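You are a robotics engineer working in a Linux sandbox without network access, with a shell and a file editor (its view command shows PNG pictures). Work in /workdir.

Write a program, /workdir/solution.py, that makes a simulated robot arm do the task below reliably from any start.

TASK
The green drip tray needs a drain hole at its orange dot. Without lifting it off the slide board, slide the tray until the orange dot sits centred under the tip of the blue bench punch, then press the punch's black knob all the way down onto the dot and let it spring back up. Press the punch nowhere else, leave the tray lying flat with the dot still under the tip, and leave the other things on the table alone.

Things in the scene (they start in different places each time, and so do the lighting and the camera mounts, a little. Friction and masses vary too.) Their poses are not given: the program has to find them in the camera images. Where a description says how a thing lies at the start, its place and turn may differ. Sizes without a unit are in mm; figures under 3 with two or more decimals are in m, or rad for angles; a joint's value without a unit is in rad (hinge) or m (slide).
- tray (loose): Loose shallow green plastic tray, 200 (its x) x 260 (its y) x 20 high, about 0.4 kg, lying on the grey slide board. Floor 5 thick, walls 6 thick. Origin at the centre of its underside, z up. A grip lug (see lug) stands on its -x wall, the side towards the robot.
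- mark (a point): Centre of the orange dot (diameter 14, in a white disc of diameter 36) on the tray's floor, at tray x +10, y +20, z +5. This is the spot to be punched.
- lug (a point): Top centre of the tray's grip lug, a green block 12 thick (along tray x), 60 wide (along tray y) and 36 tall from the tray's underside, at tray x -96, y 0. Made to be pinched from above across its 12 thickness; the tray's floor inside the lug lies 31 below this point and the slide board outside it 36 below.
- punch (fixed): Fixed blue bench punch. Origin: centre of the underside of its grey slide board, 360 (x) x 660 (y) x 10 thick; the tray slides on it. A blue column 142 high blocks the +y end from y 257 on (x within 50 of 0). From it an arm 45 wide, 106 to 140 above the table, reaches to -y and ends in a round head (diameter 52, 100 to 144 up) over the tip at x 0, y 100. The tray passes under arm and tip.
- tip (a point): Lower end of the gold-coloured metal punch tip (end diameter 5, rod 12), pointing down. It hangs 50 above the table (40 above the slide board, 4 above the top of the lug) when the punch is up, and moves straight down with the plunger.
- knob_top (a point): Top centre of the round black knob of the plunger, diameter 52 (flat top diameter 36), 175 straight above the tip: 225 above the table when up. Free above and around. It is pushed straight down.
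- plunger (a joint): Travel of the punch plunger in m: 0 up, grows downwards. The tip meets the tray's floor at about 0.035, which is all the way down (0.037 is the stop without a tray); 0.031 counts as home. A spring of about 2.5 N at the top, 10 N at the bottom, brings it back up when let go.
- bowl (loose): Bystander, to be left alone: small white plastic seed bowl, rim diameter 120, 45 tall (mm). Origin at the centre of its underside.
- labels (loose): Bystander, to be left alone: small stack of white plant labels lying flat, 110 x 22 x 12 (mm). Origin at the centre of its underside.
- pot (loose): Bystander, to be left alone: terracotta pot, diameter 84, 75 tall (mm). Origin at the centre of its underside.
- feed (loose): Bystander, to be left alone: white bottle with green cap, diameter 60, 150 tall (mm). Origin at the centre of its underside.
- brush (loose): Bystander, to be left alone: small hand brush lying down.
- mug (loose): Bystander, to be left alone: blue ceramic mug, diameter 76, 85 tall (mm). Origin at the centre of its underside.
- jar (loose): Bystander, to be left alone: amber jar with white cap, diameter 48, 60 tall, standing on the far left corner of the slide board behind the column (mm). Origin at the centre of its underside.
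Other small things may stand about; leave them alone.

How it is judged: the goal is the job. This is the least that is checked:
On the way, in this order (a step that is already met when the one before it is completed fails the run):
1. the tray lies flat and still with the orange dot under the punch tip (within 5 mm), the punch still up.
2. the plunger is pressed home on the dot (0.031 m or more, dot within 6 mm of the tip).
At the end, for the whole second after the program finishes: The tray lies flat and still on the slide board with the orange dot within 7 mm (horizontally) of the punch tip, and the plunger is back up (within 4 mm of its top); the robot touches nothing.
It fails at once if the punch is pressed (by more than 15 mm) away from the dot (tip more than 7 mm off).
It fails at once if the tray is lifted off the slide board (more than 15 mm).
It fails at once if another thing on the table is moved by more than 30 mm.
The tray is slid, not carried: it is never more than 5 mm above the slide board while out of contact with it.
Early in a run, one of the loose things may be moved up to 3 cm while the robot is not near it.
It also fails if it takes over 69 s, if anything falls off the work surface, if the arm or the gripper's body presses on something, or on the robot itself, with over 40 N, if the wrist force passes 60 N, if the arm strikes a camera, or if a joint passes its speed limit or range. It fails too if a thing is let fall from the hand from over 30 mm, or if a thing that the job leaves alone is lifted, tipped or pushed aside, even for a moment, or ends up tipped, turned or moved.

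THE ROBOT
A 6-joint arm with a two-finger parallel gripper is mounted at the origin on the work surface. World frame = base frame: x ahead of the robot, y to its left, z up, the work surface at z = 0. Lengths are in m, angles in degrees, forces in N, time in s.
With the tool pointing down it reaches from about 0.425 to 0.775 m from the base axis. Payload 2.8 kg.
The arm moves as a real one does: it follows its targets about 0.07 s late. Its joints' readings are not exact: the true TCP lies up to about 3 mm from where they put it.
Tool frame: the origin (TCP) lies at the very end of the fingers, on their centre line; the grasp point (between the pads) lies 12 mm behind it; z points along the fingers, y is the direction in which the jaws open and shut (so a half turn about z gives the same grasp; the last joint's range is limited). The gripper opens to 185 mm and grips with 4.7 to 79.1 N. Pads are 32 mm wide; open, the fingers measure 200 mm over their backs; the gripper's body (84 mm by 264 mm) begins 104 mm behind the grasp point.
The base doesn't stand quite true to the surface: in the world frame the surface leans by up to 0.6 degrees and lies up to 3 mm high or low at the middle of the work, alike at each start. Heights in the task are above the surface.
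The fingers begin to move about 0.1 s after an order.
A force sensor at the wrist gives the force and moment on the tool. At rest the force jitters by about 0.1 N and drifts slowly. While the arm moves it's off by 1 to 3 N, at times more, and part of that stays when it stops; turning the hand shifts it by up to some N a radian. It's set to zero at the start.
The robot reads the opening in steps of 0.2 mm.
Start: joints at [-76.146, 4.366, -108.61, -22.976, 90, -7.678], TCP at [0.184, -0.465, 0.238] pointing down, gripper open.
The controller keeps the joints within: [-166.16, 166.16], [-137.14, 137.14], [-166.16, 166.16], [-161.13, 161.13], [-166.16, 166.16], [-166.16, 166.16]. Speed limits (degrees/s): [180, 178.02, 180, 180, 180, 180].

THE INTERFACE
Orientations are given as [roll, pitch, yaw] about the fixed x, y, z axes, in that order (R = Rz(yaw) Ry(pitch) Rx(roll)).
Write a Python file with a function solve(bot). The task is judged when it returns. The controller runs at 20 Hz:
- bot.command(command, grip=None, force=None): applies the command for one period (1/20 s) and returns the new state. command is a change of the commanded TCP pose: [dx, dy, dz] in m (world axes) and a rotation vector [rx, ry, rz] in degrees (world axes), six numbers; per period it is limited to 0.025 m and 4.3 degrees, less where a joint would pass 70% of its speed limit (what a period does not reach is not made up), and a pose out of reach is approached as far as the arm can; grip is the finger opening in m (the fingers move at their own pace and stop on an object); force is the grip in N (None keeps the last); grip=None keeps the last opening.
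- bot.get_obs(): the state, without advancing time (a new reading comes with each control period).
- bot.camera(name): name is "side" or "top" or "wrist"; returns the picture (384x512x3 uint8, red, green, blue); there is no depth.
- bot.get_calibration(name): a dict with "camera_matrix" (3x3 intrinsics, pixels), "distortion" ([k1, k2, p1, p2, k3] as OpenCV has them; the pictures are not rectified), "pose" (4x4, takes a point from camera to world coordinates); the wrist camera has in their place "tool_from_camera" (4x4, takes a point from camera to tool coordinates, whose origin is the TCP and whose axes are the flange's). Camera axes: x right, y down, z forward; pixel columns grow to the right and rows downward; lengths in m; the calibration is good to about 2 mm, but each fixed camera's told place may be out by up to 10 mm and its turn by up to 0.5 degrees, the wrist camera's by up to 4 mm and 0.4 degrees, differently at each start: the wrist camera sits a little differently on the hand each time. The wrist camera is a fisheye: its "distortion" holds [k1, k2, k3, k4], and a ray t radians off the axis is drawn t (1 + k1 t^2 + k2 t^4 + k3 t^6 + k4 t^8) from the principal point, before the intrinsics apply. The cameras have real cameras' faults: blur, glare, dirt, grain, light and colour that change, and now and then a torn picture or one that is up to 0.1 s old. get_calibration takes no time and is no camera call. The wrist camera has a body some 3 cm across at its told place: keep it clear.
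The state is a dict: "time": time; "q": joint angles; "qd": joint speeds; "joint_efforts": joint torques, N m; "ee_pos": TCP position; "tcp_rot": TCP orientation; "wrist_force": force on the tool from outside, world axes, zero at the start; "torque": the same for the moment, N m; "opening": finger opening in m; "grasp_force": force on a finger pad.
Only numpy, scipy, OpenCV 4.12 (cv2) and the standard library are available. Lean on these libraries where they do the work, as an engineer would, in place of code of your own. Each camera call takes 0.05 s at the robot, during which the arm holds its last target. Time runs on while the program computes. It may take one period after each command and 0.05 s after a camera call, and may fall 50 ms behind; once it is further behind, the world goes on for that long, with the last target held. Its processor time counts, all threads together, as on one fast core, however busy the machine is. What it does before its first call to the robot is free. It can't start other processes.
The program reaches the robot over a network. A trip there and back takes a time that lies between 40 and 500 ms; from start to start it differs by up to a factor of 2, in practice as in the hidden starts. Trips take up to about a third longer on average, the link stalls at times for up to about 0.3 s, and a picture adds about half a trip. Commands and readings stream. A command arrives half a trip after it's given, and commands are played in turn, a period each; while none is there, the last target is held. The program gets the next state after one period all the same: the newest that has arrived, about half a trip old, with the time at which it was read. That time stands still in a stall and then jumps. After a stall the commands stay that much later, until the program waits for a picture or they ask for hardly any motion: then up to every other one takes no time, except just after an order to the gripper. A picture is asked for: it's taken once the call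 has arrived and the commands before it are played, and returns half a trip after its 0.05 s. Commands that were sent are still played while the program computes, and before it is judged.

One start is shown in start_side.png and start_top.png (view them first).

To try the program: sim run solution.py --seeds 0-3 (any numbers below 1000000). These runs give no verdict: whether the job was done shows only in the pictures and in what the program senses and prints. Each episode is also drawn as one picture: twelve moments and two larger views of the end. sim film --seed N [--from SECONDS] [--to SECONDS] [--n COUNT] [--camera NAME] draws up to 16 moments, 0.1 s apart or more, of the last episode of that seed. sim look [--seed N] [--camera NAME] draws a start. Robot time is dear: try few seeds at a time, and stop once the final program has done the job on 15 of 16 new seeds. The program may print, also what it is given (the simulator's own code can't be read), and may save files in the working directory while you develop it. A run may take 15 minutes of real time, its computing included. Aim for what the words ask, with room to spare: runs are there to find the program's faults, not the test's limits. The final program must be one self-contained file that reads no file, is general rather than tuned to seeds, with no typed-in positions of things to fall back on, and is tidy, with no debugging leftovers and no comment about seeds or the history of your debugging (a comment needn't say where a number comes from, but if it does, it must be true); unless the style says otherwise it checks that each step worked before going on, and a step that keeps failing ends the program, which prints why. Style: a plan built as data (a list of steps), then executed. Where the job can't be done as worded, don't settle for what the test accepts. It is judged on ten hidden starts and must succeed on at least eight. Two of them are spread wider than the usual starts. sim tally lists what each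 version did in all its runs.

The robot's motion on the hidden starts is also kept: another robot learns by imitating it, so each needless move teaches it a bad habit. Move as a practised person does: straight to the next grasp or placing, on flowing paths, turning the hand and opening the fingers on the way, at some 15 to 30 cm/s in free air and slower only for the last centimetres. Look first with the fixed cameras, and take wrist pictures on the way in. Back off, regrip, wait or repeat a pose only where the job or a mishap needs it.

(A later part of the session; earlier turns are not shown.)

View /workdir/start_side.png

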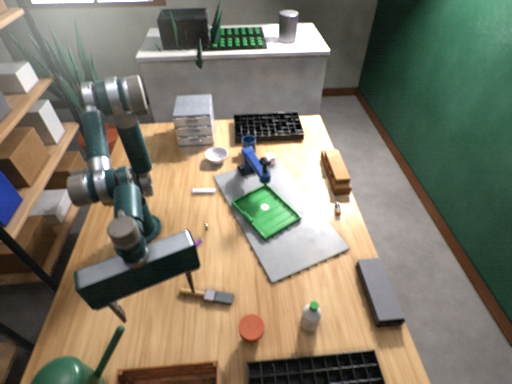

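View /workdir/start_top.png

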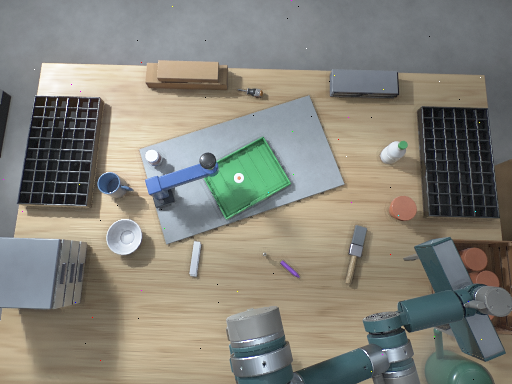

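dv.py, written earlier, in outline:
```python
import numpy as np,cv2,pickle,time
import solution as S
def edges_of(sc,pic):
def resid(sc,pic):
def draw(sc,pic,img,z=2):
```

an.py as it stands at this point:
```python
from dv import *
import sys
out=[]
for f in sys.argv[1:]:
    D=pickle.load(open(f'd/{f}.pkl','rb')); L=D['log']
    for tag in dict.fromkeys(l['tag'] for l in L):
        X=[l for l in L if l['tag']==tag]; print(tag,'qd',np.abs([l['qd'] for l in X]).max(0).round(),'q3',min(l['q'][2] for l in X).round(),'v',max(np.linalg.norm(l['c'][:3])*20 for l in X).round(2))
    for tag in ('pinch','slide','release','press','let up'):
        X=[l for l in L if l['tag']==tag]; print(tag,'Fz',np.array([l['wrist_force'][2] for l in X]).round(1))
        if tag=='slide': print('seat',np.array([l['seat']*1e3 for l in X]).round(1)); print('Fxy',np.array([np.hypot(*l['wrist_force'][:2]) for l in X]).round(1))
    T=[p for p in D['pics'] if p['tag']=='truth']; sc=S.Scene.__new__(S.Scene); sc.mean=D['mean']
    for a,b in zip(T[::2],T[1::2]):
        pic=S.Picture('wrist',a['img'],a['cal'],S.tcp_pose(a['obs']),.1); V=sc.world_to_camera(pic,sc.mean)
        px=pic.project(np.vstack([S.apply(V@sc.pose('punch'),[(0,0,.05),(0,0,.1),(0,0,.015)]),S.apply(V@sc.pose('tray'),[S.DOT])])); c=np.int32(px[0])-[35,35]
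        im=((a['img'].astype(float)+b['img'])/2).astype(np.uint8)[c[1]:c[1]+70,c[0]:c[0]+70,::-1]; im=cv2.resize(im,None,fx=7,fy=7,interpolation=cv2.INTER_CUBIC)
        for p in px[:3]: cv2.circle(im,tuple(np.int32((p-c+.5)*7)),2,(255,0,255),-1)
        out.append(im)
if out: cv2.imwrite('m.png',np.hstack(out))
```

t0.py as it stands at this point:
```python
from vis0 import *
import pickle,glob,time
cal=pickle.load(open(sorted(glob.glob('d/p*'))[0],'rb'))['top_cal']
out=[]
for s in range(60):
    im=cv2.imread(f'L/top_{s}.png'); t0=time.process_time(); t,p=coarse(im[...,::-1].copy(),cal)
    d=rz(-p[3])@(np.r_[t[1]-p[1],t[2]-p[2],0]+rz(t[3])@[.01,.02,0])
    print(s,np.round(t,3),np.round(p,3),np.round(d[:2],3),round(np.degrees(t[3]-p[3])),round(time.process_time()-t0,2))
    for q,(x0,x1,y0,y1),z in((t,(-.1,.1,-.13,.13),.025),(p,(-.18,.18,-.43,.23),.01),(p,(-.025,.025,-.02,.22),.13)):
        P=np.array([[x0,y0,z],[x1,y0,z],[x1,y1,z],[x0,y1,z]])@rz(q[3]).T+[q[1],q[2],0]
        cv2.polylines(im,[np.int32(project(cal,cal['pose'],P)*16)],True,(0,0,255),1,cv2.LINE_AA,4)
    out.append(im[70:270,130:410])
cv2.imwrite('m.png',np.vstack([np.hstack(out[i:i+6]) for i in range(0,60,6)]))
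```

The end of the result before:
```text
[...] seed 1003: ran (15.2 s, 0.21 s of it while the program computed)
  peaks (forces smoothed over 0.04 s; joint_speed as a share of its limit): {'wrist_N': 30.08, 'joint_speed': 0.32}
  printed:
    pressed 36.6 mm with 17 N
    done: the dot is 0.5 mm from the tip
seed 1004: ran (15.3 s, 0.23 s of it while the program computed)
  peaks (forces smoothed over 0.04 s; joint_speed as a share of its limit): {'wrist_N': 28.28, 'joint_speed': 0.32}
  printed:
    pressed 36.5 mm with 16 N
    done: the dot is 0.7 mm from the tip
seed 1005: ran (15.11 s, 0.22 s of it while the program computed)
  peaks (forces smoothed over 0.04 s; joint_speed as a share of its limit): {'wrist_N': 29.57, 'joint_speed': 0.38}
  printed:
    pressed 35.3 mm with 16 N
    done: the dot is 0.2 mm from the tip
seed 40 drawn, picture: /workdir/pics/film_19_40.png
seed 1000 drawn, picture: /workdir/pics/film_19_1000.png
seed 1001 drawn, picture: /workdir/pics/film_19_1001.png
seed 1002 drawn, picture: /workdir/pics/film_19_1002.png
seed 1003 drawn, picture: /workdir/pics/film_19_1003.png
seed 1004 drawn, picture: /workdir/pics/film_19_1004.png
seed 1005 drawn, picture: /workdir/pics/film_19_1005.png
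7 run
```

```bash
cd /workdir; sim film --seed 1001 --from 3 --to 15 --n 16 --camera wrist; sim tally
```

View /workdir/pics/film_19_1001.png

```text
picture: /workdir/pics/part_0_1001.png
version 1, probe.py: 2 runs, on seeds 0-1; peak wrist force 0 N, highest fall 0 mm, largest shift of a thing to be left alone 0 mm
version 2, ex.py: 1 runs, on seeds 0; peak wrist force 38 N, highest fall 0 mm, largest shift of a thing to be left alone 0 mm
version 3, dev.py: 3 runs, on seeds 1-3; peak wrist force 64 N, highest fall 0 mm, largest shift of a thing to be left alone 0 mm
version 4, dev.py: 6 runs, on seeds 6-7,11,35,40,52; peak wrist force 30 N, highest fall 0 mm, largest shift of a thing to be left alone 0 mm
version 5, solution.py as it stands: 7 runs, on seeds 40,1000-1005; peak wrist force 30 N, highest fall 0 mm, largest shift of a thing to be left alone 0 mm
```

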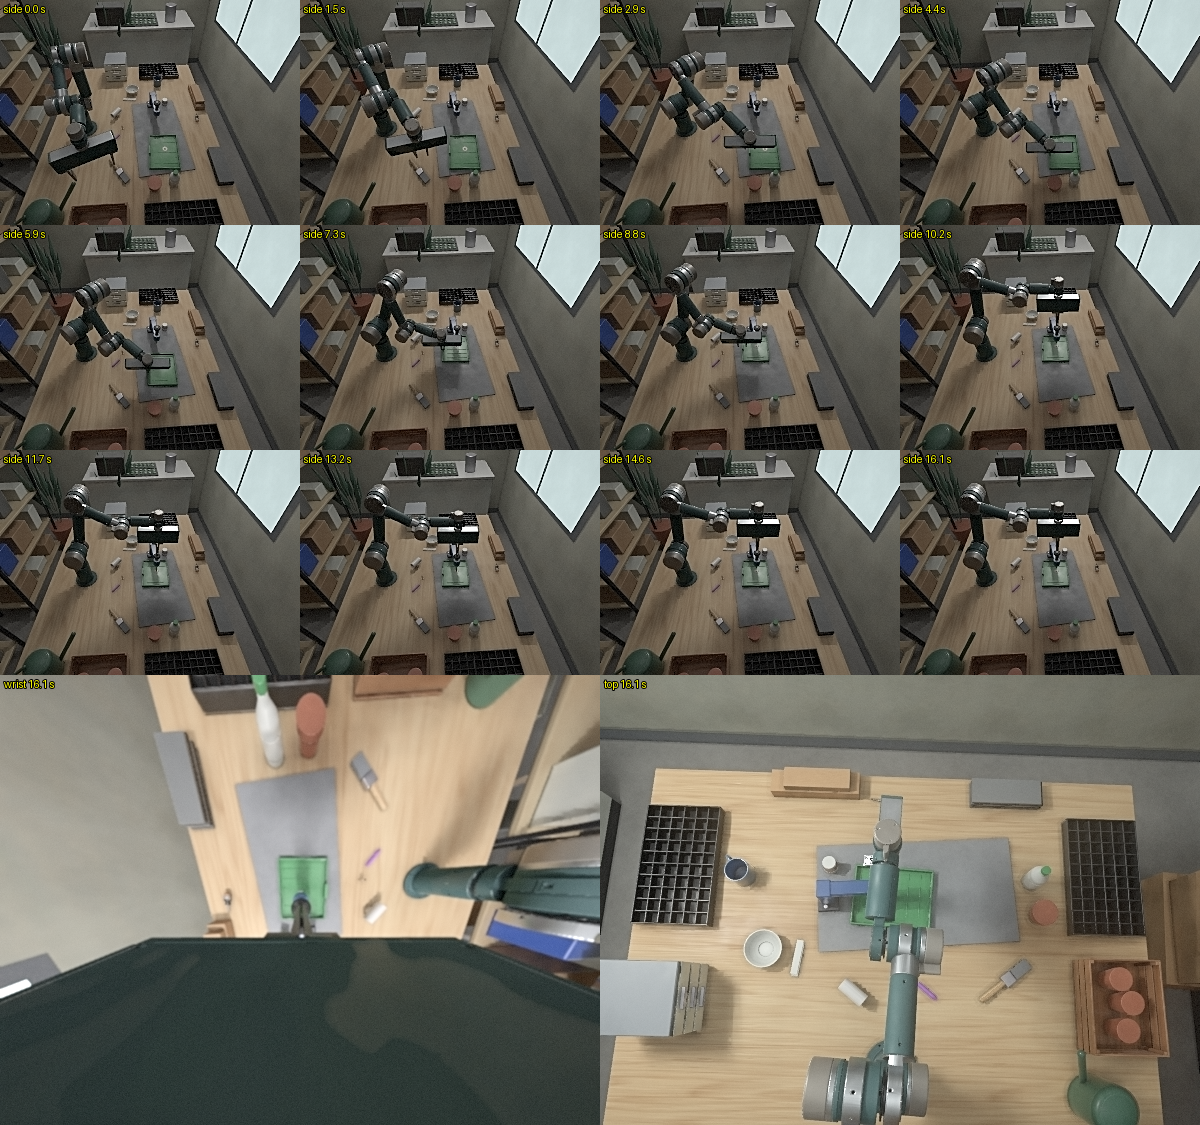

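```bash
cd /workdir; for s in $(seq 60 399); do f=$(sim look --seed $s --camera top | awk '{print $2}'); mv $f L/top_$s.png; done; cat > t5.py <<'E'
from dv import *
import glob
D=pickle.load(open(sorted(glob.glob('d/p*'))[0],'rb'));cal=D['top_cal'];tool=S.tcp_pose(D['obs'])
S.Scene.SIGMA[9:15]*=4
class B:
    def get_obs(s): return D['obs']
t=np.linspace(0,6.3,24); BP=np.vstack([np.c_[r*np.cos(t),r*np.sin(t),z+0*t] for r,z in((.03,.09),(.03,.12),(.03,.135),(.016,.15))])
R=[]; sc_=[]
os=S.search_table
def st(*a):
    r=os(*a); sc_.append(r[1]); return r
S.search_table=st
for s in range(400):
    im=cv2.imread(f'L/top_{s}.png')[...,::-1].copy(); pic=S.Picture('top',im,cal,tool,.185)
    try:
        sc=S.Scene(pic); sc.update(pic); j=S.Job(B()); j.scene=sc; lean,gy=j.choose_grip()
    except S.StepFailed as e: print(s,e); continue
    g=pic.colour['green'].copy(); px=sc.edge_pixels(pic,edges_of(sc,pic)[1:5],sc.mean); m=np.zeros(g.shape,np.uint8); cv2.fillConvexPoly(m,cv2.convexHull(np.int32(px)),1)
    g[cv2.dilate(m,np.ones((15,15)))>0]=0; g[:100]=0; g[290:]=0; g[:,:330]=0; g[:,450:]=0
    v,u=np.unravel_index(cv2.GaussianBlur(g,(0,0),2).argmax(),g.shape); T=np.linalg.inv(sc.world_to_camera(pic,sc.mean)); d=T[:3,:3]@np.linalg.solve(cal['camera_matrix'],[u,v,1]); b=T[:3,3]+d*(.147-T[2,3])/d[2]; b[2]=0
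    hov=j.over_lug(lean,.1);pin=j.over_lug(lean,0); A=S.curve(tool,[(*hov[:2,3],tool[2,3])],hov,.28,(0,.85))+S.curve(hov,[],pin,.15); path=j.tray_path(gy); C=[sc.pose('tray',path(x))@S.pinch_frame(lean) for x in np.linspace(0,1,20)]
    c=9
    for T in A+C:
        q=S.apply(np.linalg.inv(T),BP+b)
        for bx in (S.BODY_BOX,(-.018,.018,-.04,.04,-.116,0),(.055,.095,-.02,.02,-.23,-.19)): c=min(c,np.linalg.norm(np.maximum(np.maximum(np.array(bx[::2])-q,q-np.array(bx[1::2])),0),axis=1).min())
    F=[S.arm_fold(T) for T in A+C]; R.append((s,c*1e3,min(F)*1e3,max(F)*1e3,lean/S.DEG,sc.miss()*1e3,sc.mean[5]/S.DEG,min(resid(sc,pic)[1])))
R=np.array(R); print(np.min(np.reshape(sc_,(-1,2)),0))
for k,sg in((1,1),(2,1),(3,-1),(4,-1),(5,1),(7,1)): print(k);print(R[np.argsort(sg*R[:,k])[:5]])
E
python3 t5.py
```

```text
[0.42 0.58]
1
[[103.     0.   275.28 535.67  25.   254.18  11.37   0.99]
 [ 46.    25.59 361.73 534.94  25.   255.94  -5.46   0.98]
 [290.    33.41 224.66 477.37  25.   268.84   8.24   0.99]
 [ 35.    39.76 380.76 593.37  25.   222.37  24.78   0.99]
 [146.    46.78 282.85 496.9   25.   229.31  18.85   1.  ]]
2
[[ 89.   181.41 136.33 380.73  25.   151.76 -43.94   1.  ]
 [345.   308.   159.03 380.72  27.5   46.12  -9.03   1.  ]
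 [ 65.   200.4  167.89 380.72  25.   123.7  -29.99   0.98]
 [394.   191.34 180.91 380.73  25.    35.13 -31.45   1.  ]
 [330.   178.5  184.95 380.72  25.   125.55 -34.35   1.  ]]
3
[[ 37.   166.18 338.79 593.69  25.   245.95  36.52   1.  ]
 [220.   155.57 378.72 593.68  25.   201.07  43.66   0.99]
 [ 35.    39.76 380.76 593.37  25.   222.37  24.78   0.99]
 [ 25.   120.86 380.73 573.23  25.   200.25  17.07   1.  ]
 [341.    51.11 380.59 570.85  25.   182.84  36.87   1.  ]]
4
[[ 92.   310.98 241.23 380.73  30.    23.34 -12.06   0.99]
 [345.   308.   159.03 380.72  27.5   46.12  -9.03   1.  ]
 [211.   273.92 335.91 409.93  27.5   10.7   19.02   0.86]
 [ 86.   308.   271.72 380.86  27.5   38.42  18.54   1.  ]
 [376.   242.77 230.45 390.48  25.   216.24 -12.15   0.99]]
5
[[211.   273.92 335.91 409.93  27.5   10.7   19.02   0.86]
 [367.   281.02 346.05 441.17  25.    17.28  49.65   1.  ]
 [ 92.   310.98 241.23 380.73  30.    23.34 -12.06   0.99]
 [275.   262.84 368.07 463.34  25.    26.56  23.01   1.  ]
 [148.   220.13 207.42 380.72  25.    26.97  -6.55   1.  ]]
7
[[ 11.   301.29 301.84 399.36  25.    73.6   12.34   0.83]
 [116.   325.11 261.9  380.73  25.   106.1   11.86   0.85]
 [211.   273.92 335.91 409.93  27.5   10.7   19.02   0.86]
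 [144.   208.74 352.28 448.2   25.    32.08  39.62   0.93]
 [239.   258.96 220.52 385.64  25.   153.72   4.89   0.94]]
```

```bash
cd /workdir; python3 -c "
import cv2,numpy as np
im=[cv2.resize(cv2.imread(f'L/top_{i}.png')[60:330,100:450],None,fx=1.5,fy=1.5) for i in (103,290,89,345,211,92)]
cv2.imwrite('m.png',np.vstack([np.hstack(im[:3]),np.hstack(im[3:])]))"
```

View /workdir/m.png

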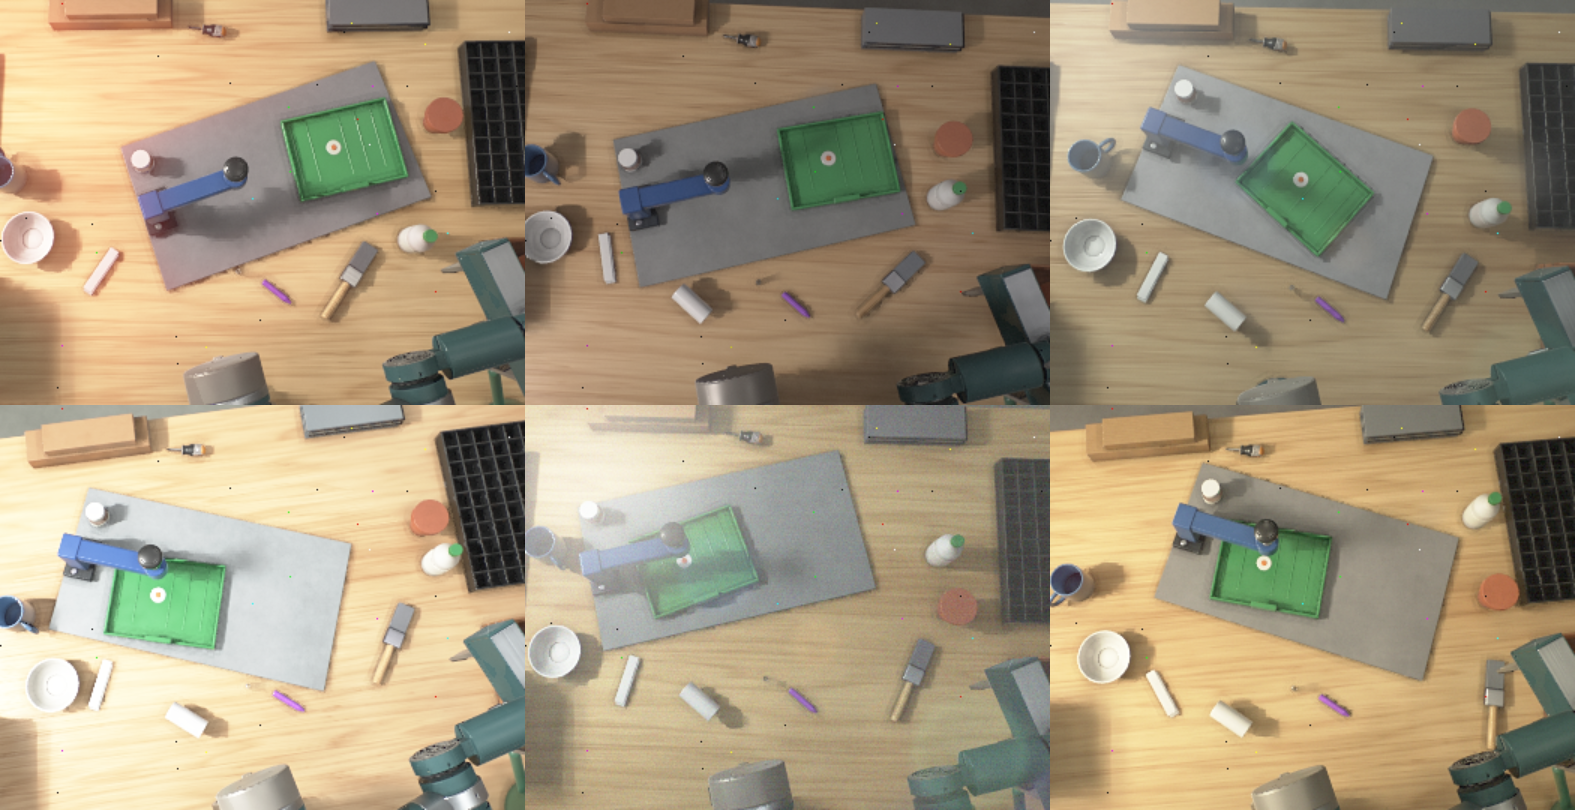

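```bash
cd /workdir; cat solution.py tail.py > dev.py; sim run dev.py --seeds 103,89,211,92; sim tally | tail -2
```

```text
seed 103: ran (14.56 s, 0.22 s of it while the program computed)
  peaks (forces smoothed over 0.04 s; joint_speed as a share of its limit): {'wrist_N': 32.37, 'joint_speed': 0.32}
  printed:
      survey 0.2 rel [   8.1 -253.9] table -0.001 [-0.2 -0.1] yaw 12.4 delay 0.22 knob None
      approach 2.7 rel [   8.6 -255.8] table -0.0011 [-0.6 -0.1] yaw 11.6 delay 0.25 knob None
      pinch 4.6 rel [   6.8 -254.6] table -0.0012 [-0.6 -0.1] yaw 11.8 delay 0.28 knob None
      slide 7.0 rel [ 0. -0.] table -0.0012 [-0.6 -0.1] yaw 11.6 delay 0.28 knob None
      check aim 7.2 rel [0.1 0.4] table -0.0013 [-0.7 -0.1] yaw 11.6 delay 0.28 knob None
      release 7.5 rel [0.1 0.4] table -0.0013 [-0.7 -0.1] yaw 11.6 delay 0.28 knob None
      reach knob 9.8 rel [-0.  -0.4] table -0.0013 [-0.6 -0.2] yaw 11.4 delay 0.28 knob None
    pressed 33.9 mm with 18 N
      press 11.6 rel [-0.  -0.4] table -0.0013 [-0.6 -0.2] yaw 11.4 delay 0.28 knob 226.3
    done: the dot is 0.6 mm from the tip
      let up 13.2 rel [-0.2 -0.6] table -0.0013 [-0.6 -0.2] yaw 11.4 delay 0.28 knob 226.4
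    file r253434
seed 89: ran (15.73 s, 0.27 s of it while the program computed)
  peaks (forces smoothed over 0.04 s; joint_speed as a share of its limit): {'wrist_N': 29.12, 'joint_speed': 0.54}
  printed:
      survey 0.2 rel [  13.3 -151. ] table -0.0003 [-0.1  0.1] yaw -41.2 delay 0.21 knob None
      approach 3.3 rel [  15.1 -149.6] table 0.0004 [-0.2  0.2] yaw -41.5 delay 0.24 knob None
      pinch 5.2 rel [  13.5 -151. ] table 0.0005 [-0.2  0.2] yaw -41.4 delay 0.27 knob None
      slide 7.0 rel [ 0. -0.] table 0.0005 [-0.2  0.2] yaw -11.6 delay 0.27 knob None
      check aim 7.2 rel [3.9 0.4] table 0.0004 [-0.2  0.2] yaw -11.6 delay 0.27 knob None
    check aim: the dot is 4.0 mm from the tip
      slide 7.8 rel [-0.  0.] table 0.0004 [-0.2  0.2] yaw -11.6 delay 0.27 knob None
      check aim 8.1 rel [0.1 0.3] table 0.0004 [-0.2  0.2] yaw -11.5 delay 0.27 knob None
      release 8.3 rel [0.1 0.3] table 0.0004 [-0.2  0.2] yaw -11.5 delay 0.27 knob None
      reach knob 10.7 rel [-0.3  0.1] table 0.0003 [-0.2  0.1] yaw -11.7 delay 0.27 knob None
    pressed 34.7 mm with 16 N
      press 12.7 rel [-0.3  0.1] table 0.0003 [-0.2  0.1] yaw -11.7 delay 0.27 knob 225.1
    done: the dot is 0.5 mm from the tip
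      let up 14.3 rel [-0.5 -0. ] table 0.0002 [-0.2  0.1] yaw -11.6 delay 0.27 knob 225.2
    file r279633
seed 211: ran (16.14 s, 0.22 s of it while the program computed)
  peaks (forces smoothed over 0.04 s; joint_speed as a share of its limit): {'wrist_N': 29.99, 'joint_speed': 0.28}
  printed:
      survey 0.2 rel [-10.2   1.6] table -0.0007 [-0.2  0.1] yaw 21.9 delay 0.27 knob None
      approach 4.1 rel [-10.3   1.4] table -0.0012 [-0.4 -0. ] yaw 21.4 delay 0.36 knob None
      pinch 6.2 rel [-12.2   1.8] table -0.0013 [-0.4 -0. ] yaw 21.5 delay 0.36 knob None
      slide 7.0 rel [-0. -0.] table -0.0013 [-0.4 -0. ] yaw 21.4 delay 0.36 knob None
      check aim 7.3 rel [-0.4  0.1] table -0.0013 [-0.4 -0. ] yaw 21.4 delay 0.37 knob None
      release 7.6 rel [-0.4  0.1] table -0.0013 [-0.4 -0. ] yaw 21.4 delay 0.37 knob None
      reach knob 10.0 rel [-1.1 -0.8] table -0.0011 [-0.4 -0.1] yaw 21.1 delay 0.36 knob None
    pressed 36.3 mm with 17 N
      press 13.1 rel [-1.1 -0.8] table -0.0011 [-0.4 -0.1] yaw 21.1 delay 0.36 knob 228.5
    done: the dot is 1.9 mm from the tip
      let up 14.8 rel [-1.5 -1.2] table -0.001 [-0.3 -0.1] yaw 21.0 delay 0.37 knob 228.4
    file r252208
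seed 92: ran (15.42 s, 0.23 s of it while the program computed)
  peaks (forces smoothed over 0.04 s; joint_speed as a share of its limit): {'wrist_N': 31.87, 'joint_speed': 0.38}
  printed:
      survey 0.2 rel [-22.9   4.2] table -0.0004 [0.  0.1] yaw -15.6 delay 0.27 knob None
      approach 3.7 rel [-22.9   4.2] table -0.0017 [-0.2 -0. ] yaw -16.1 delay 0.33 knob None
      pinch 5.8 rel [-26.7   3.6] table -0.0017 [-0.2 -0. ] yaw -16.2 delay 0.34 knob None
      slide 6.7 rel [0. 0.] table -0.0017 [-0.2 -0. ] yaw -16.1 delay 0.34 knob None
      check aim 7.0 rel [0.1 1.7] table -0.0017 [-0.2 -0. ] yaw -15.9 delay 0.34 knob None
      release 7.3 rel [0.1 1.7] table -0.0017 [-0.2 -0. ] yaw -15.9 delay 0.34 knob None
      reach knob 9.7 rel [0.2 1.7] table -0.0019 [-0.2 -0.1] yaw -15.5 delay 0.34 knob None
    pressed 35.3 mm with 17 N
      press 12.4 rel [0.2 1.7] table -0.0019 [-0.2 -0.1] yaw -15.5 delay 0.34 knob 228.1
    done: the dot is 1.5 mm from the tip
      let up 14.1 rel [0.2 1.5] table -0.0018 [-0.2 -0.1] yaw -15.5 delay 0.34 knob 228.0
    file r244695
seed 89 drawn, picture: /workdir/pics/film_23_89.png
seed 92 drawn, picture: /workdir/pics/film_23_92.png
seed 103 drawn, picture: /workdir/pics/film_23_103.png
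seed 211 drawn, picture: /workdir/pics/film_23_211.png
4 run
version 5, solution.py as it stands: 7 runs, on seeds 40,1000-1005; peak wrist force 30 N, highest fall 0 mm, largest shift of a thing to be left alone 0 mm
version 6, dev.py: 4 runs, on seeds 89,92,103,211; peak wrist force 32 N, highest fall 0 mm, largest shift of a thing to be left alone 0 mm
```

```bash
cd /workdir; python3 an.py r279633 r253434 r252208 r244695 | grep -A1 -E '^slide Fz|^pinch qd' | grep -v -E '^(--|seat)'; python3 -c "
import pickle,numpy as np
np.set_printoptions(precision=1,suppress=True)
for l in [l for l in pickle.load(open('d/r279633.pkl','rb'))['log'] if l['tag'] in('pinch','slide')][14:60:3]: print(l['tag'],l['q'],l['joint_efforts'],(l['ee_pos']-l['cp'])*1e3)"
```

```bash
cd /workdir; sim run solution.py --seeds 1006-1015 | grep -v drawn; sim tally | tail -2
```

```text
pinch qd [ 5. 61. 10. 70.  1.  6.] q3 -158.0 v 0.14
slide qd [12. 17. 17. 37.  2. 18.] q3 -158.0 v 0.09
slide Fz [-0.6 -1.8 -1.9 -1.9 -3.7 -3.7 -2.2 12.1 11.1 10.9 11.7 11.6  9.7  7.8  5.6  4.9  4.   4.   4.8  5.1  4.8  5.   5.2  5.8  5.7  4.4  4.   2.5  2.3  2.   3.2  4.9  6.7  7.8  9.   8.7  8.6  8.6  8.7
  8.6  4.   1.7  2.2  5.5  4.7  5.7  6.4  6.2]
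pinch qd [ 2. 10. 19. 28.  1.  2.] q3 -91.0 v 0.14
slide qd [10. 14. 31. 18.  3. 10.] q3 -137.0 v 0.15
slide Fz [ 1.1  1.2  1.2  1.3  5.3 19.8 18.9 15.2 16.  15.5 14.6 13.9 13.1 13.2 12.8 11.9 11.2 10.8 10.7 10.2 10.5 10.4 10.   9.5  9.4  9.1  9.2  8.7  9.1  8.6  8.8  8.5  8.6  8.   7.7  7.8  7.8  7.7  7.7
  8.   8.6  8.8  9.   9.   8.8  8.   7.3  6.5]
pinch qd [ 6. 18. 18. 36.  2.  8.] q3 -125.0 v 0.14
slide qd [1. 4. 7. 4. 1. 1.] q3 -125.0 v 0.04
slide Fz [ 0.8  0.9  0.7  0.7 -2.   1.4 12.7 19.9 13.6  9.6 13.2 12.1 10.6  9.4  9.1  8.8]
pinch qd [ 9. 34. 12. 50.  1. 11.] q3 -142.0 v 0.14
slide qd [ 1.  2. 15. 13.  1.  2.] q3 -142.0 v 0.06
slide Fz [ 1.3  1.3  1.3  1.2 -2.3 -2.6 -2.6 -1.9  3.9  3.2  3.5  4.8  6.8  6.5  5.8  5.5  5.2  5.3  5.8]
pinch [ -25.1   25.4 -157.3 -100.3  113.6  108. ] [  5.6   8.3  -0.7 -10.5  -0.1   0.8] [-2.9 -6.  26.8]
pinch [ -24.4   33.9 -158.1 -109.9  113.4  108.9] [ 5.3 -3.6 -2.1 -9.5 -0.1  0.7] [-2.6 -5.9 25.4]
pinch [ -23.7   42.6 -158.3 -118.8  113.3  109.6] [  5.  -24.4  -1.3  -8.8  -0.1   0.7] [-2.2 -3.8 13.8]
pinch [ -23.3   47.6 -158.3 -123.5  113.3  110.1] [  4.5 -30.7   5.7  -8.4  -0.1   0.7] [-3.5 -1.1  2.7]
pinch [ -23.1   49.  -158.1 -125.1  113.3  110.2] [  4.8 -23.1   5.   -8.3  -0.1   0.7] [-2.3 -0.4 -0.6]
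pinch [ -23.1   49.1 -158.  -125.2  113.3  110.2] [  5.  -27.4   5.1  -8.3  -0.1   0.7] [-0.8 -0.5  0.1]
pinch [ -23.    49.1 -157.9 -125.2  113.3  110.2] [  5.  -29.9   5.2  -8.3  -0.1   0.7] [-0.4 -0.4  0.3]
slide [ -23.    49.  -157.9 -125.2  113.2  110.2] [  4.7 -34.8   5.6  -8.1   0.    0.7] [-0.3 -0.6  1.2]
slide [ -23.    49.1 -157.9 -125.3  113.2  110.2] [  5.8 -17.5   6.2  -8.7   0.1   0.2] [ 0.1 -4.1  2.2]
slide [ -22.7   49.  -157.6 -124.9  113.2  109.8] [  8.2 -42.2   6.4   0.1   1.1  -1.1] [ -0.6 -10.8   1.8]
slide [ -21.7   47.6 -156.7 -122.1  113.4  108.2] [  9.2 -37.5   6.2   0.7   1.2  -1.2] [ -1.  -16.4   1.6]
slide [ -20.3   45.3 -155.4 -117.6  113.7  105.8] [  7.7 -33.4   7.3  -0.3   1.3  -1. ] [ -2.1 -18.1   1.4]
slide [ -18.4   42.7 -153.5 -111.8  113.9  103. ] [  6.8 -32.4   8.8  -1.1   1.5  -1. ] [ -2.9 -16.9   1.4]
slide [ -16.6   40.5 -151.4 -106.3  114.1  100.3] [  6.8 -32.    9.9  -1.2   1.5  -1. ] [ -3.6 -16.7   1.5]
slide [ -14.8   38.7 -149.  -101.   114.3   97.6] [  6.9 -31.6  10.8  -1.    1.4  -1. ] [ -4.  -16.3   1.5]
slide [ -13.    37.1 -146.5  -95.8  114.4   94.9] [  6.  -30.3  11.1  -1.5   1.4  -1. ] [ -3.4 -13.3   1.5]
```

```text
seed 1006: ran (15.68 s, 0.22 s of it while the program computed)
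  peaks (forces smoothed over 0.04 s; joint_speed as a share of its limit): {'wrist_N': 28.34, 'joint_speed': 0.37}
  printed:
    pressed 35.3 mm with 17 N
    done: the dot is 1.3 mm from the tip
seed 1007: ran (16.43 s, 0.22 s of it while the program computed)
  peaks (forces smoothed over 0.04 s; joint_speed as a share of its limit): {'wrist_N': 30.11, 'joint_speed': 0.43}
  printed:
    check aim: the dot is 2.9 mm from the tip
    check aim: the dot is 2.6 mm from the tip
    pressed 34.1 mm with 17 N
    done: the dot is 1.2 mm from the tip
seed 1008: ran (14.16 s, 0.23 s of it while the program computed)
  peaks (forces smoothed over 0.04 s; joint_speed as a share of its limit): {'wrist_N': 28.48, 'joint_speed': 0.4}
  printed:
    pressed 35.5 mm with 17 N
    done: the dot is 1.2 mm from the tip
seed 1009: ran (14.35 s, 0.23 s of it while the program computed)
  peaks (forces smoothed over 0.04 s; joint_speed as a share of its limit): {'wrist_N': 29.62, 'joint_speed': 0.26}
  printed:
    pressed 34.3 mm with 17 N
    done: the dot is 0.7 mm from the tip
seed 1010: ran (15.67 s, 0.21 s of it while the program computed)
  peaks (forces smoothed over 0.04 s; joint_speed as a share of its limit): {'wrist_N': 26.91, 'joint_speed': 0.42}
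  printed:
    pressed 36.1 mm with 17 N
    done: the dot is 1.1 mm from the tip
seed 1011: ran (15.61 s, 0.21 s of it while the program computed)
  peaks (forces smoothed over 0.04 s; joint_speed as a share of its limit): {'wrist_N': 29.25, 'joint_speed': 0.32}
  printed:
    pressed 35.2 mm with 17 N
    done: the dot is 0.5 mm from the tip
seed 1012: ran (15.81 s, 0.22 s of it while the program computed)
  peaks (forces smoothed over 0.04 s; joint_speed as a share of its limit): {'wrist_N': 29.07, 'joint_speed': 0.3}
  printed:
    pressed 36.6 mm with 17 N
    done: the dot is 0.8 mm from the tip
seed 1013: ran (14.84 s, 0.22 s of it while the program computed)
  peaks (forces smoothed over 0.04 s; joint_speed as a share of its limit): {'wrist_N': 28.42, 'joint_speed': 0.36}
  printed:
    pressed 34.8 mm with 17 N
    done: the dot is 0.9 mm from the tip
seed 1014: ran (15.71 s, 0.23 s of it while the program computed)
  peaks (forces smoothed over 0.04 s; joint_speed as a share of its limit): {'wrist_N': 29.65, 'joint_speed': 0.29}
  printed:
    pressed 35.8 mm with 16 N
    done: the dot is 1.3 mm from the tip
seed 1015: ran (15.06 s, 0.22 s of it while the program computed)
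  peaks (forces smoothed over 0.04 s; joint_speed as a share of its limit): {'wrist_N': 28.12, 'joint_speed': 0.36}
  printed:
    pressed 35.2 mm with 16 N
    done: the dot is 0.8 mm from the tip
10 run
version 5, solution.py as it stands: 17 runs, on seeds 40,1000-1015; peak wrist force 30 N, highest fall 0 mm, largest shift of a thing to be left alone 0 mm
version 6, dev.py: 4 runs, on seeds 89,92,103,211; peak wrist force 32 N, highest fall 0 mm, largest shift of a thing to be left alone 0 mm
```

```bash
cd /workdir; sim film --seed 1007 --from 12.4 --to 15.4 --n 4 --camera side; python3 -c "
import cv2,numpy as np,glob
o=[]
for s in range(1000,1016):
    im=cv2.imread(glob.glob(f'pics/film_*_{s}.png')[0]); o.append(cv2.resize(im[675+130:675+290,220:380],None,fx=2.4,fy=2.4,interpolation=cv2.INTER_CUBIC))
cv2.imwrite('m.png',np.vstack([np.hstack(o[i:i+4]) for i in range(0,16,4)]))"; sed -n '14,60p;/^class Job/,$p' solution.py
```

View /workdir/m.png

```text
picture: /workdir/pics/part_1_1007.png
from scipy.interpolate import BPoly
from scipy.linalg import block_diag
from scipy.optimize import approx_fprime
from scipy.spatial.transform import Rotation, Slerp

DEG = np.pi / 180
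PERIOD = 0.05

# The tray, in its own frame.  A box is (x0, x1, y0, y1, z0, z1).
TRAY_BOX = (-0.100, 0.100, -0.130, 0.130, 0.0, 0.020)
DOT = np.array([0.010, 0.020, 0.005])
DISC_RADIUS = 0.018
LUG_X, LUG_THICKNESS, LUG_HALF_WIDTH = -0.096, 0.012, 0.030

# The punch, in a frame on the table straight under its tip.
BOARD_BOX = (-0.180, 0.180, -0.430, 0.230, 0.0, 0.010)
HEAD_RADIUS = 0.026
PUNCH_BOXES = [(-0.006, 0.006, -0.006, 0.006, 0.050, 0.100),      # tip
               (-0.026, 0.026, -0.026, 0.026, 0.100, 0.225),      # head and knob
               (-0.023, 0.023, 0.0, 0.210, 0.106, 0.142),         # arm
               (-0.050, 0.050, 0.157, 0.230, 0.010, 0.142)]       # column
KNOB_HEIGHT, STROKE, HOME_STROKE = 0.225, 0.035, 0.031

# The hand, in the tool frame, and the arm's links.
BODY_BOX = (-0.042, 0.042, -0.132, 0.132, -0.200, -0.116)
PAD_HALF_WIDTH = 0.016
BODY_ROW = 234                  # the hand's body fills the wrist picture below this row
SHOULDER_HEIGHT, SIDE_OFFSET, WRIST_LINK, TOOL_LINK = 0.264, 0.067, 0.212, 0.280

# How the job is done.
PINCH_Y = -0.008                # pinch this far from the lug's middle, away from the punch
FLOOR_GAP = 0.008               # between the fingers' lowest corner and the tray's floor
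HEAD_GAP = 0.012                # between the gripper's body and the punch's head
MIN_FOLD = 0.215                # least distance from the shoulder to the first wrist joint
HOVER = 0.100                   # look at the tray from this far above the pinch
CLOSE_BY = 0.060                # a dot this near the tip leaves the hand little room
KNOB_HOVER = 0.022
JAW_GAP, GRIP_FORCE = 0.050, 18.0
SLIDE_LOAD, TOUCH_FORCE, PRESS_FORCE, BUMP_FORCE = 5.0, 1.7, 16.0, 12.0
SEAT = 0.0008                   # the hand starts a slide by bearing down this far
STIFFNESS = 10e3                # N/m, of the arm against a hard stop
FREE_SPEED, RETREAT_SPEED, NEAR_SPEED, RISE_SPEED, TURN_SPEED = 0.28, 0.22, 0.15, 0.09, 60 * DEG
AIM_TOLERANCE, PRESS_TOLERANCE = 0.002, 0.0035
TIME_LIMIT = 60.0


class StepFailed(Exception):
class Job:
    """The steps of the job.  Each one raises StepFailed unless it has worked."""

    SETTLE = 0.15               # the arm lags, and a picture may be a little old

    def __init__(self, bot):
        self.arm = Arm(bot)
        self.scene = None
        self.free_force = None  # wrist force with nothing touching the hand
        self.seat = 0.0         # how far the hand has been lowered to keep the tray on the board
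        self.goal_yaw = None    # of the tray under the punch
        self.knob_top = None    # height at which the fingers meet the knob

    def look(self, camera):
        """Update the scene from a camera; if its pictures do not fit, try the other one."""
        for name in (camera, camera, "top" if camera == "wrist" else "wrist"):
            try:
                return self.scene.update(self.arm.picture(name))
            except StepFailed as error:
                print(error)
        raise StepFailed("the tray and the board cannot be made out")

    def tray_path(self, goal_yaw):
        """The tray's place as a function of the share of a slide that takes the dot straight to the tip."""
        place, tip = self.scene.place("tray"), self.scene.place("punch")[:2]
        dot = place[:2] + apply(frame(rotvec=(0, 0, place[2])), DOT)[:2]

        def at(share):
            yaw = place[2] + share * (goal_yaw - place[2])
            return np.r_[dot + share * (tip - dot) - apply(frame(rotvec=(0, 0, yaw)), DOT)[:2], yaw]
        return at

    def choose_grip(self):
        """The least lean of the hand that clears the punch, and the yaw at which to leave the tray."""
        scene = self.scene
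        yaw = scene.place("tray")[2]
        square = scene.place("punch")[2]
        # Within these turns the tray's corners stay on the board and clear of the column.
        yaws = np.arange(np.clip(yaw, square - 20 * DEG, square + 30 * DEG), square + 30.1 * DEG, 2 * DEG)
        for lean in np.arange(25, 46, 2.5) * DEG:
            pinch = pinch_frame(lean)
            goal_yaw = next((y for y in yaws if arm_fold(scene.pose("tray", self.tray_path(y)(1)) @ pinch) > MIN_FOLD),
                            yaws[-1])
            path = self.tray_path(goal_yaw)
            heads = np.array([(np.linalg.inv(scene.pose("tray", path(share))) @ scene.pose("punch"))[:2, 3]
                              for share in np.linspace(0, 1, 11)])
            body_corner = apply(pinch, (BODY_BOX[0], BODY_BOX[2], BODY_BOX[5]))[:2]
            if np.hypot(*np.maximum(heads - body_corner, 0).T).min() >= HEAD_RADIUS + HEAD_GAP:
                return lean, goal_yaw
        raise StepFailed("the lug lies too far past the punch for the hand to reach it")

    def over_lug(self, lean, height):
        """Tool pose on the way down to the lug: along the fingers beside the punch, steeper elsewhere."""
        slant = lean if self.scene.miss() < CLOSE_BY else lean / 2
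        return self.scene.pose("tray") @ frame((0, -height * np.tan(slant), height)) @ pinch_frame(lean)

    def survey(self):
        picture = self.arm.picture("top")
        self.scene = Scene(picture)
        self.scene.update(picture)

    def approach(self):
        arm = self.arm
        if arm.state["grasp_force"] > 1:
            self.release()
        lean, _ = self.choose_grip()
        hover = self.over_lug(lean, HOVER)
        above = (*hover[:2, 3], max(arm.target[2, 3], hover[2, 3]))
        for pose in curve(arm.target, [above], hover, FREE_SPEED, turning=(0, 0.85)):
            arm.go(pose, JAW_GAP)
        arm.hold(self.SETTLE)
        self.scene.tray_moved(0.02, 4 * DEG)        # it may have been nudged since the survey
        self.look("wrist")
        if self.scene.miss() < CLOSE_BY:
            self.look("top")                        # the better view of the room beside the punch

    def pinch(self):
        arm = self.arm
        lean, self.goal_yaw = self.choose_grip()
        above, pinch = self.over_lug(lean, 0.7 * HOVER)[:3, 3], self.over_lug(lean, 0)
        self.free_force, self.seat = arm.force, 0.0
        for pose in curve(arm.target, [above], pinch, NEAR_SPEED, turning=(0, 0.7)):
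            arm.go(pose)
            require(np.linalg.norm(arm.force - self.free_force) < BUMP_FORCE, "the fingers struck something")
        arm.hold(0.45, grip=0.0)
        self.scene.tray_moved(0.004, 1.5 * DEG)
        self.look("top")
        require(arm.wait_for(lambda state: state["grasp_force"] > GRIP_FORCE / 2)
                and abs(arm.state["opening"] - LUG_THICKNESS) < 0.003, "the lug is not between the fingers")

    def slide(self):
        """Take the dot to the tip, bearing down lightly so that the board carries the tray."""
        arm, scene = self.arm, self.scene
        path = self.tray_path(self.goal_yaw)
        grip = np.linalg.inv(scene.pose("tray")) @ frame((0, 0, self.seat)) @ arm.target
        distance, turn = scene.miss(), abs(path(1)[2] - path(0)[2])
        self.seat = self.seat or SEAT
        for share in progress(max(distance / NEAR_SPEED, 2 * turn / TURN_SPEED)):
            force = arm.force - self.free_force
            self.seat += (SLIDE_LOAD - force[2]) / STIFFNESS * PERIOD / (1.5 * arm.delay)
            self.seat = np.clip(self.seat, -0.002, 0.005)
            arm.go(frame((0, 0, -self.seat)) @ scene.pose("tray", path(share)) @ grip)
            if np.hypot(*force[:2]) > 2 * BUMP_FORCE:
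                scene.tray_moved(0.02, 3 * DEG, to=path(share))
                raise StepFailed("the tray is caught on something")
        arm.hold(self.SETTLE)
        scene.tray_moved(0.001 + 0.01 * distance, 0.5 * DEG, to=path(1))
        require(arm.state["opening"] > LUG_THICKNESS / 2, "the lug has slipped out of the fingers")

    def check_aim(self):
        self.look("top")
        miss = self.scene.miss()
        require(miss < AIM_TOLERANCE, f"the dot is {miss * 1e3:.1f} mm from the tip")

    def release(self):
        self.arm.hold(0.2, grip=JAW_GAP)
        require(self.arm.wait_for(lambda state: state["opening"] > LUG_THICKNESS + 0.002), "the fingers do not open")

    def over_knob(self):
        """Tool pose above the knob, turned as the tray is."""
        turn = self.scene.place("tray")[2] - self.scene.place("punch")[2]
        return self.scene.pose("punch") @ frame(rotvec=(0, 0, turn)) @ hand_frame((0, 0, KNOB_HEIGHT + KNOB_HOVER))

    def reach_knob(self):
        arm = self.arm
        start, end = arm.target, self.over_knob()
        via = [apply(start, (0, 0, -0.15)), (*start[:2, 3], end[2, 3] + 0.025)]
        for pose in curve(start, via, end, RETREAT_SPEED, turning=(0.25, 1)):
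            arm.go(pose, 0.0 if pose[2, 3] > start[2, 3] + 0.06 else None)
        arm.hold(self.SETTLE)
        self.scene.tray_moved(0.0015, 0.5 * DEG)
        self.look("wrist")
        if self.scene.miss() > PRESS_TOLERANCE:
            self.look("top")
        miss = self.scene.miss()
        require(miss < PRESS_TOLERANCE, f"the dot was left {miss * 1e3:.1f} mm from the tip")

    def press(self):
        """Push the knob briskly through most of its stroke, then gently until the tip bears on the tray."""
        arm = self.arm
        over = self.over_knob()
        *aside, first_depth = apply(np.linalg.inv(over), arm.target[:3, 3])
        self.free_force = arm.force
        self.knob_top = seen_top = over[2, 3] - KNOB_HOVER
        # Slow enough at the end that little force builds up before it can be read.
        gentle, brisk = 0.0012 / arm.delay, min(0.06, 0.025 / arm.delay)
        depth, speed, load = first_depth, 0.0, 0.0
        while load < PRESS_FORCE and depth < KNOB_HOVER + STROKE + 0.010:
            before, touching = arm.state, load > TOUCH_FORCE
            brisk_end = over[2, 3] - self.knob_top + STROKE - (0.0015 if touching else 0.005)
            speed = max(min(np.sqrt(0.25 * max(brisk_end - depth, 0)), speed + 0.015, brisk), gentle)
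            depth += speed * PERIOD
            off_centre = np.multiply(aside, max(1 - (depth - first_depth) / 0.012, 0))
            arm.go(over @ frame((*off_centre, depth)))
            if depth > brisk_end:
                arm.wait_for(lambda state: state["time"] > before["time"])
            load, height = arm.force[2] - self.free_force[2], arm.state["ee_pos"][2]
            if load > TOUCH_FORCE and not touching:
                self.knob_top = np.clip((height + before["ee_pos"][2]) / 2, seen_top, seen_top + 0.006)
        stroke = self.knob_top - arm.state["ee_pos"][2]
        if load < PRESS_FORCE or stroke < HOME_STROKE:
            self.rise()
            raise StepFailed(f"the press ended at {stroke * 1e3:.0f} mm with {load:.0f} N")
        print(f"pressed {stroke * 1e3:.1f} mm with {load:.0f} N")

    def rise(self):
        """Lift the hand off the knob; returns the heights and the loads read on the way."""
        arm, readings = self.arm, []
        for pose in curve(arm.target, [], self.over_knob(), RISE_SPEED):
            arm.go(pose)
            readings.append((arm.state["ee_pos"][2], arm.force[2] - self.free_force[2]))
        for _ in range(round(max(self.SETTLE, arm.delay - 0.3) / PERIOD)):
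            arm.go(arm.target)
            readings.append((arm.state["ee_pos"][2], arm.force[2] - self.free_force[2]))
        return readings

    def let_up(self):
        followed = max((height for height, load in self.rise() if load > 1.0), default=0.0)
        self.look("wrist")
        require(followed > self.knob_top - 0.010, "the knob did not follow the fingers back up")
        require(self.scene.miss() < 0.005, "the dot is no longer under the tip")
        print(f"done: the dot is {self.scene.miss() * 1e3:.1f} mm from the tip")


# After a failure the plan goes on from the step named by retry, until the step has failed `tries` times.
Step = namedtuple("Step", "name action retry tries")
PLAN = [
    Step("survey", Job.survey, retry="survey", tries=4),
    Step("approach", Job.approach, retry="survey", tries=3),
    Step("pinch", Job.pinch, retry="approach", tries=3),
    Step("slide", Job.slide, retry="approach", tries=2),
    Step("check aim", Job.check_aim, retry="slide", tries=6),
    Step("release", Job.release, retry="release", tries=2),
    Step("reach knob", Job.reach_knob, retry="approach", tries=3),
    Step("press", Job.press, retry="press", tries=2),
    Step("let up", Job.let_up, retry=None, tries=1),
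]


def solve(bot):
    job = Job(bot)
    names = [step.name for step in PLAN]
    failures = dict.fromkeys(names, 0)
    index = 0
    while index < len(PLAN):
        step = PLAN[index]
        try:
            step.action(job)
            index += 1
        except StepFailed as reason:
            failures[step.name] += 1
            print(f"{step.name}: {reason}")
            if failures[step.name] >= step.tries or job.arm.state["time"] > TIME_LIMIT:
                print(f"stopped: {step.name} did not work")
                return
            index = names.index(step.retry)
```

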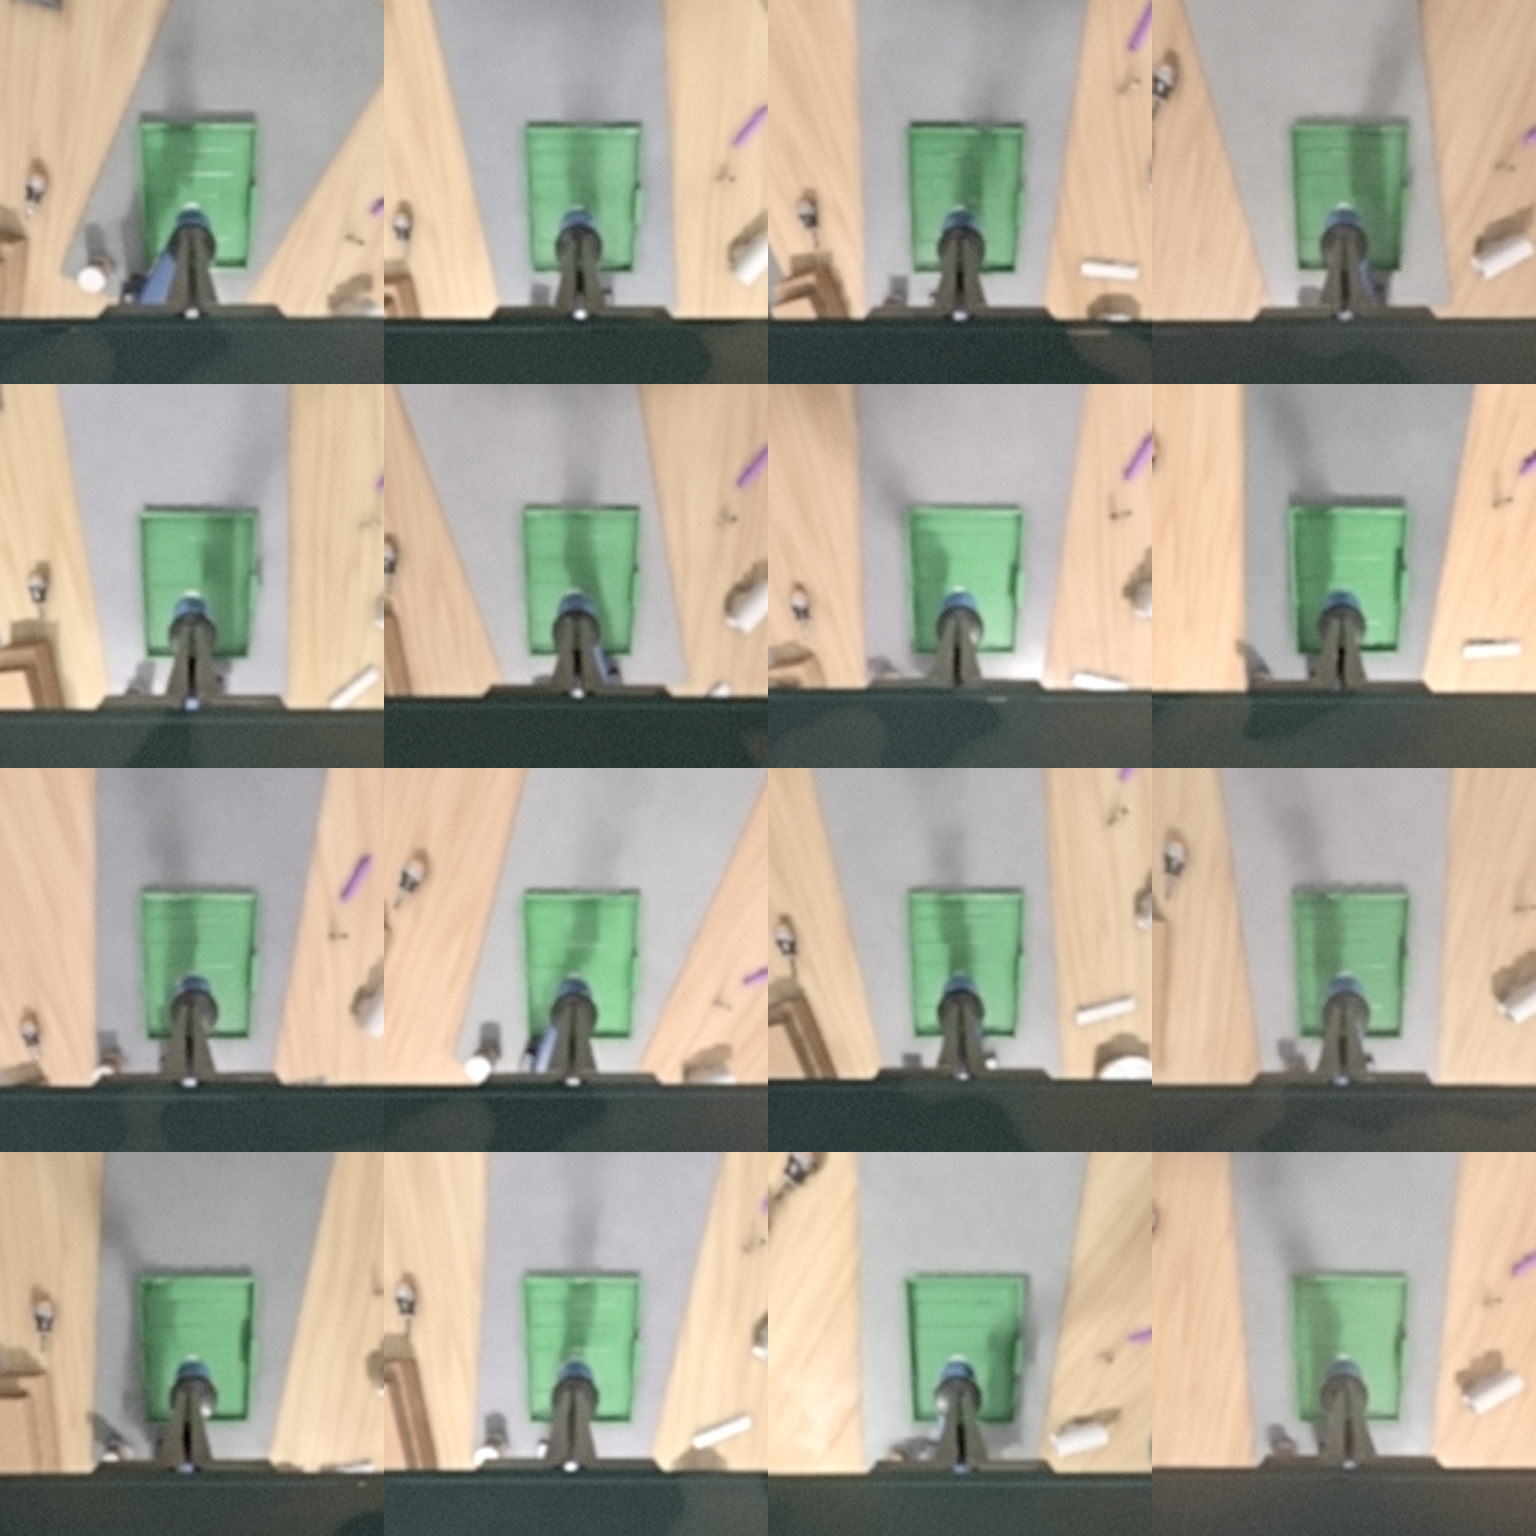

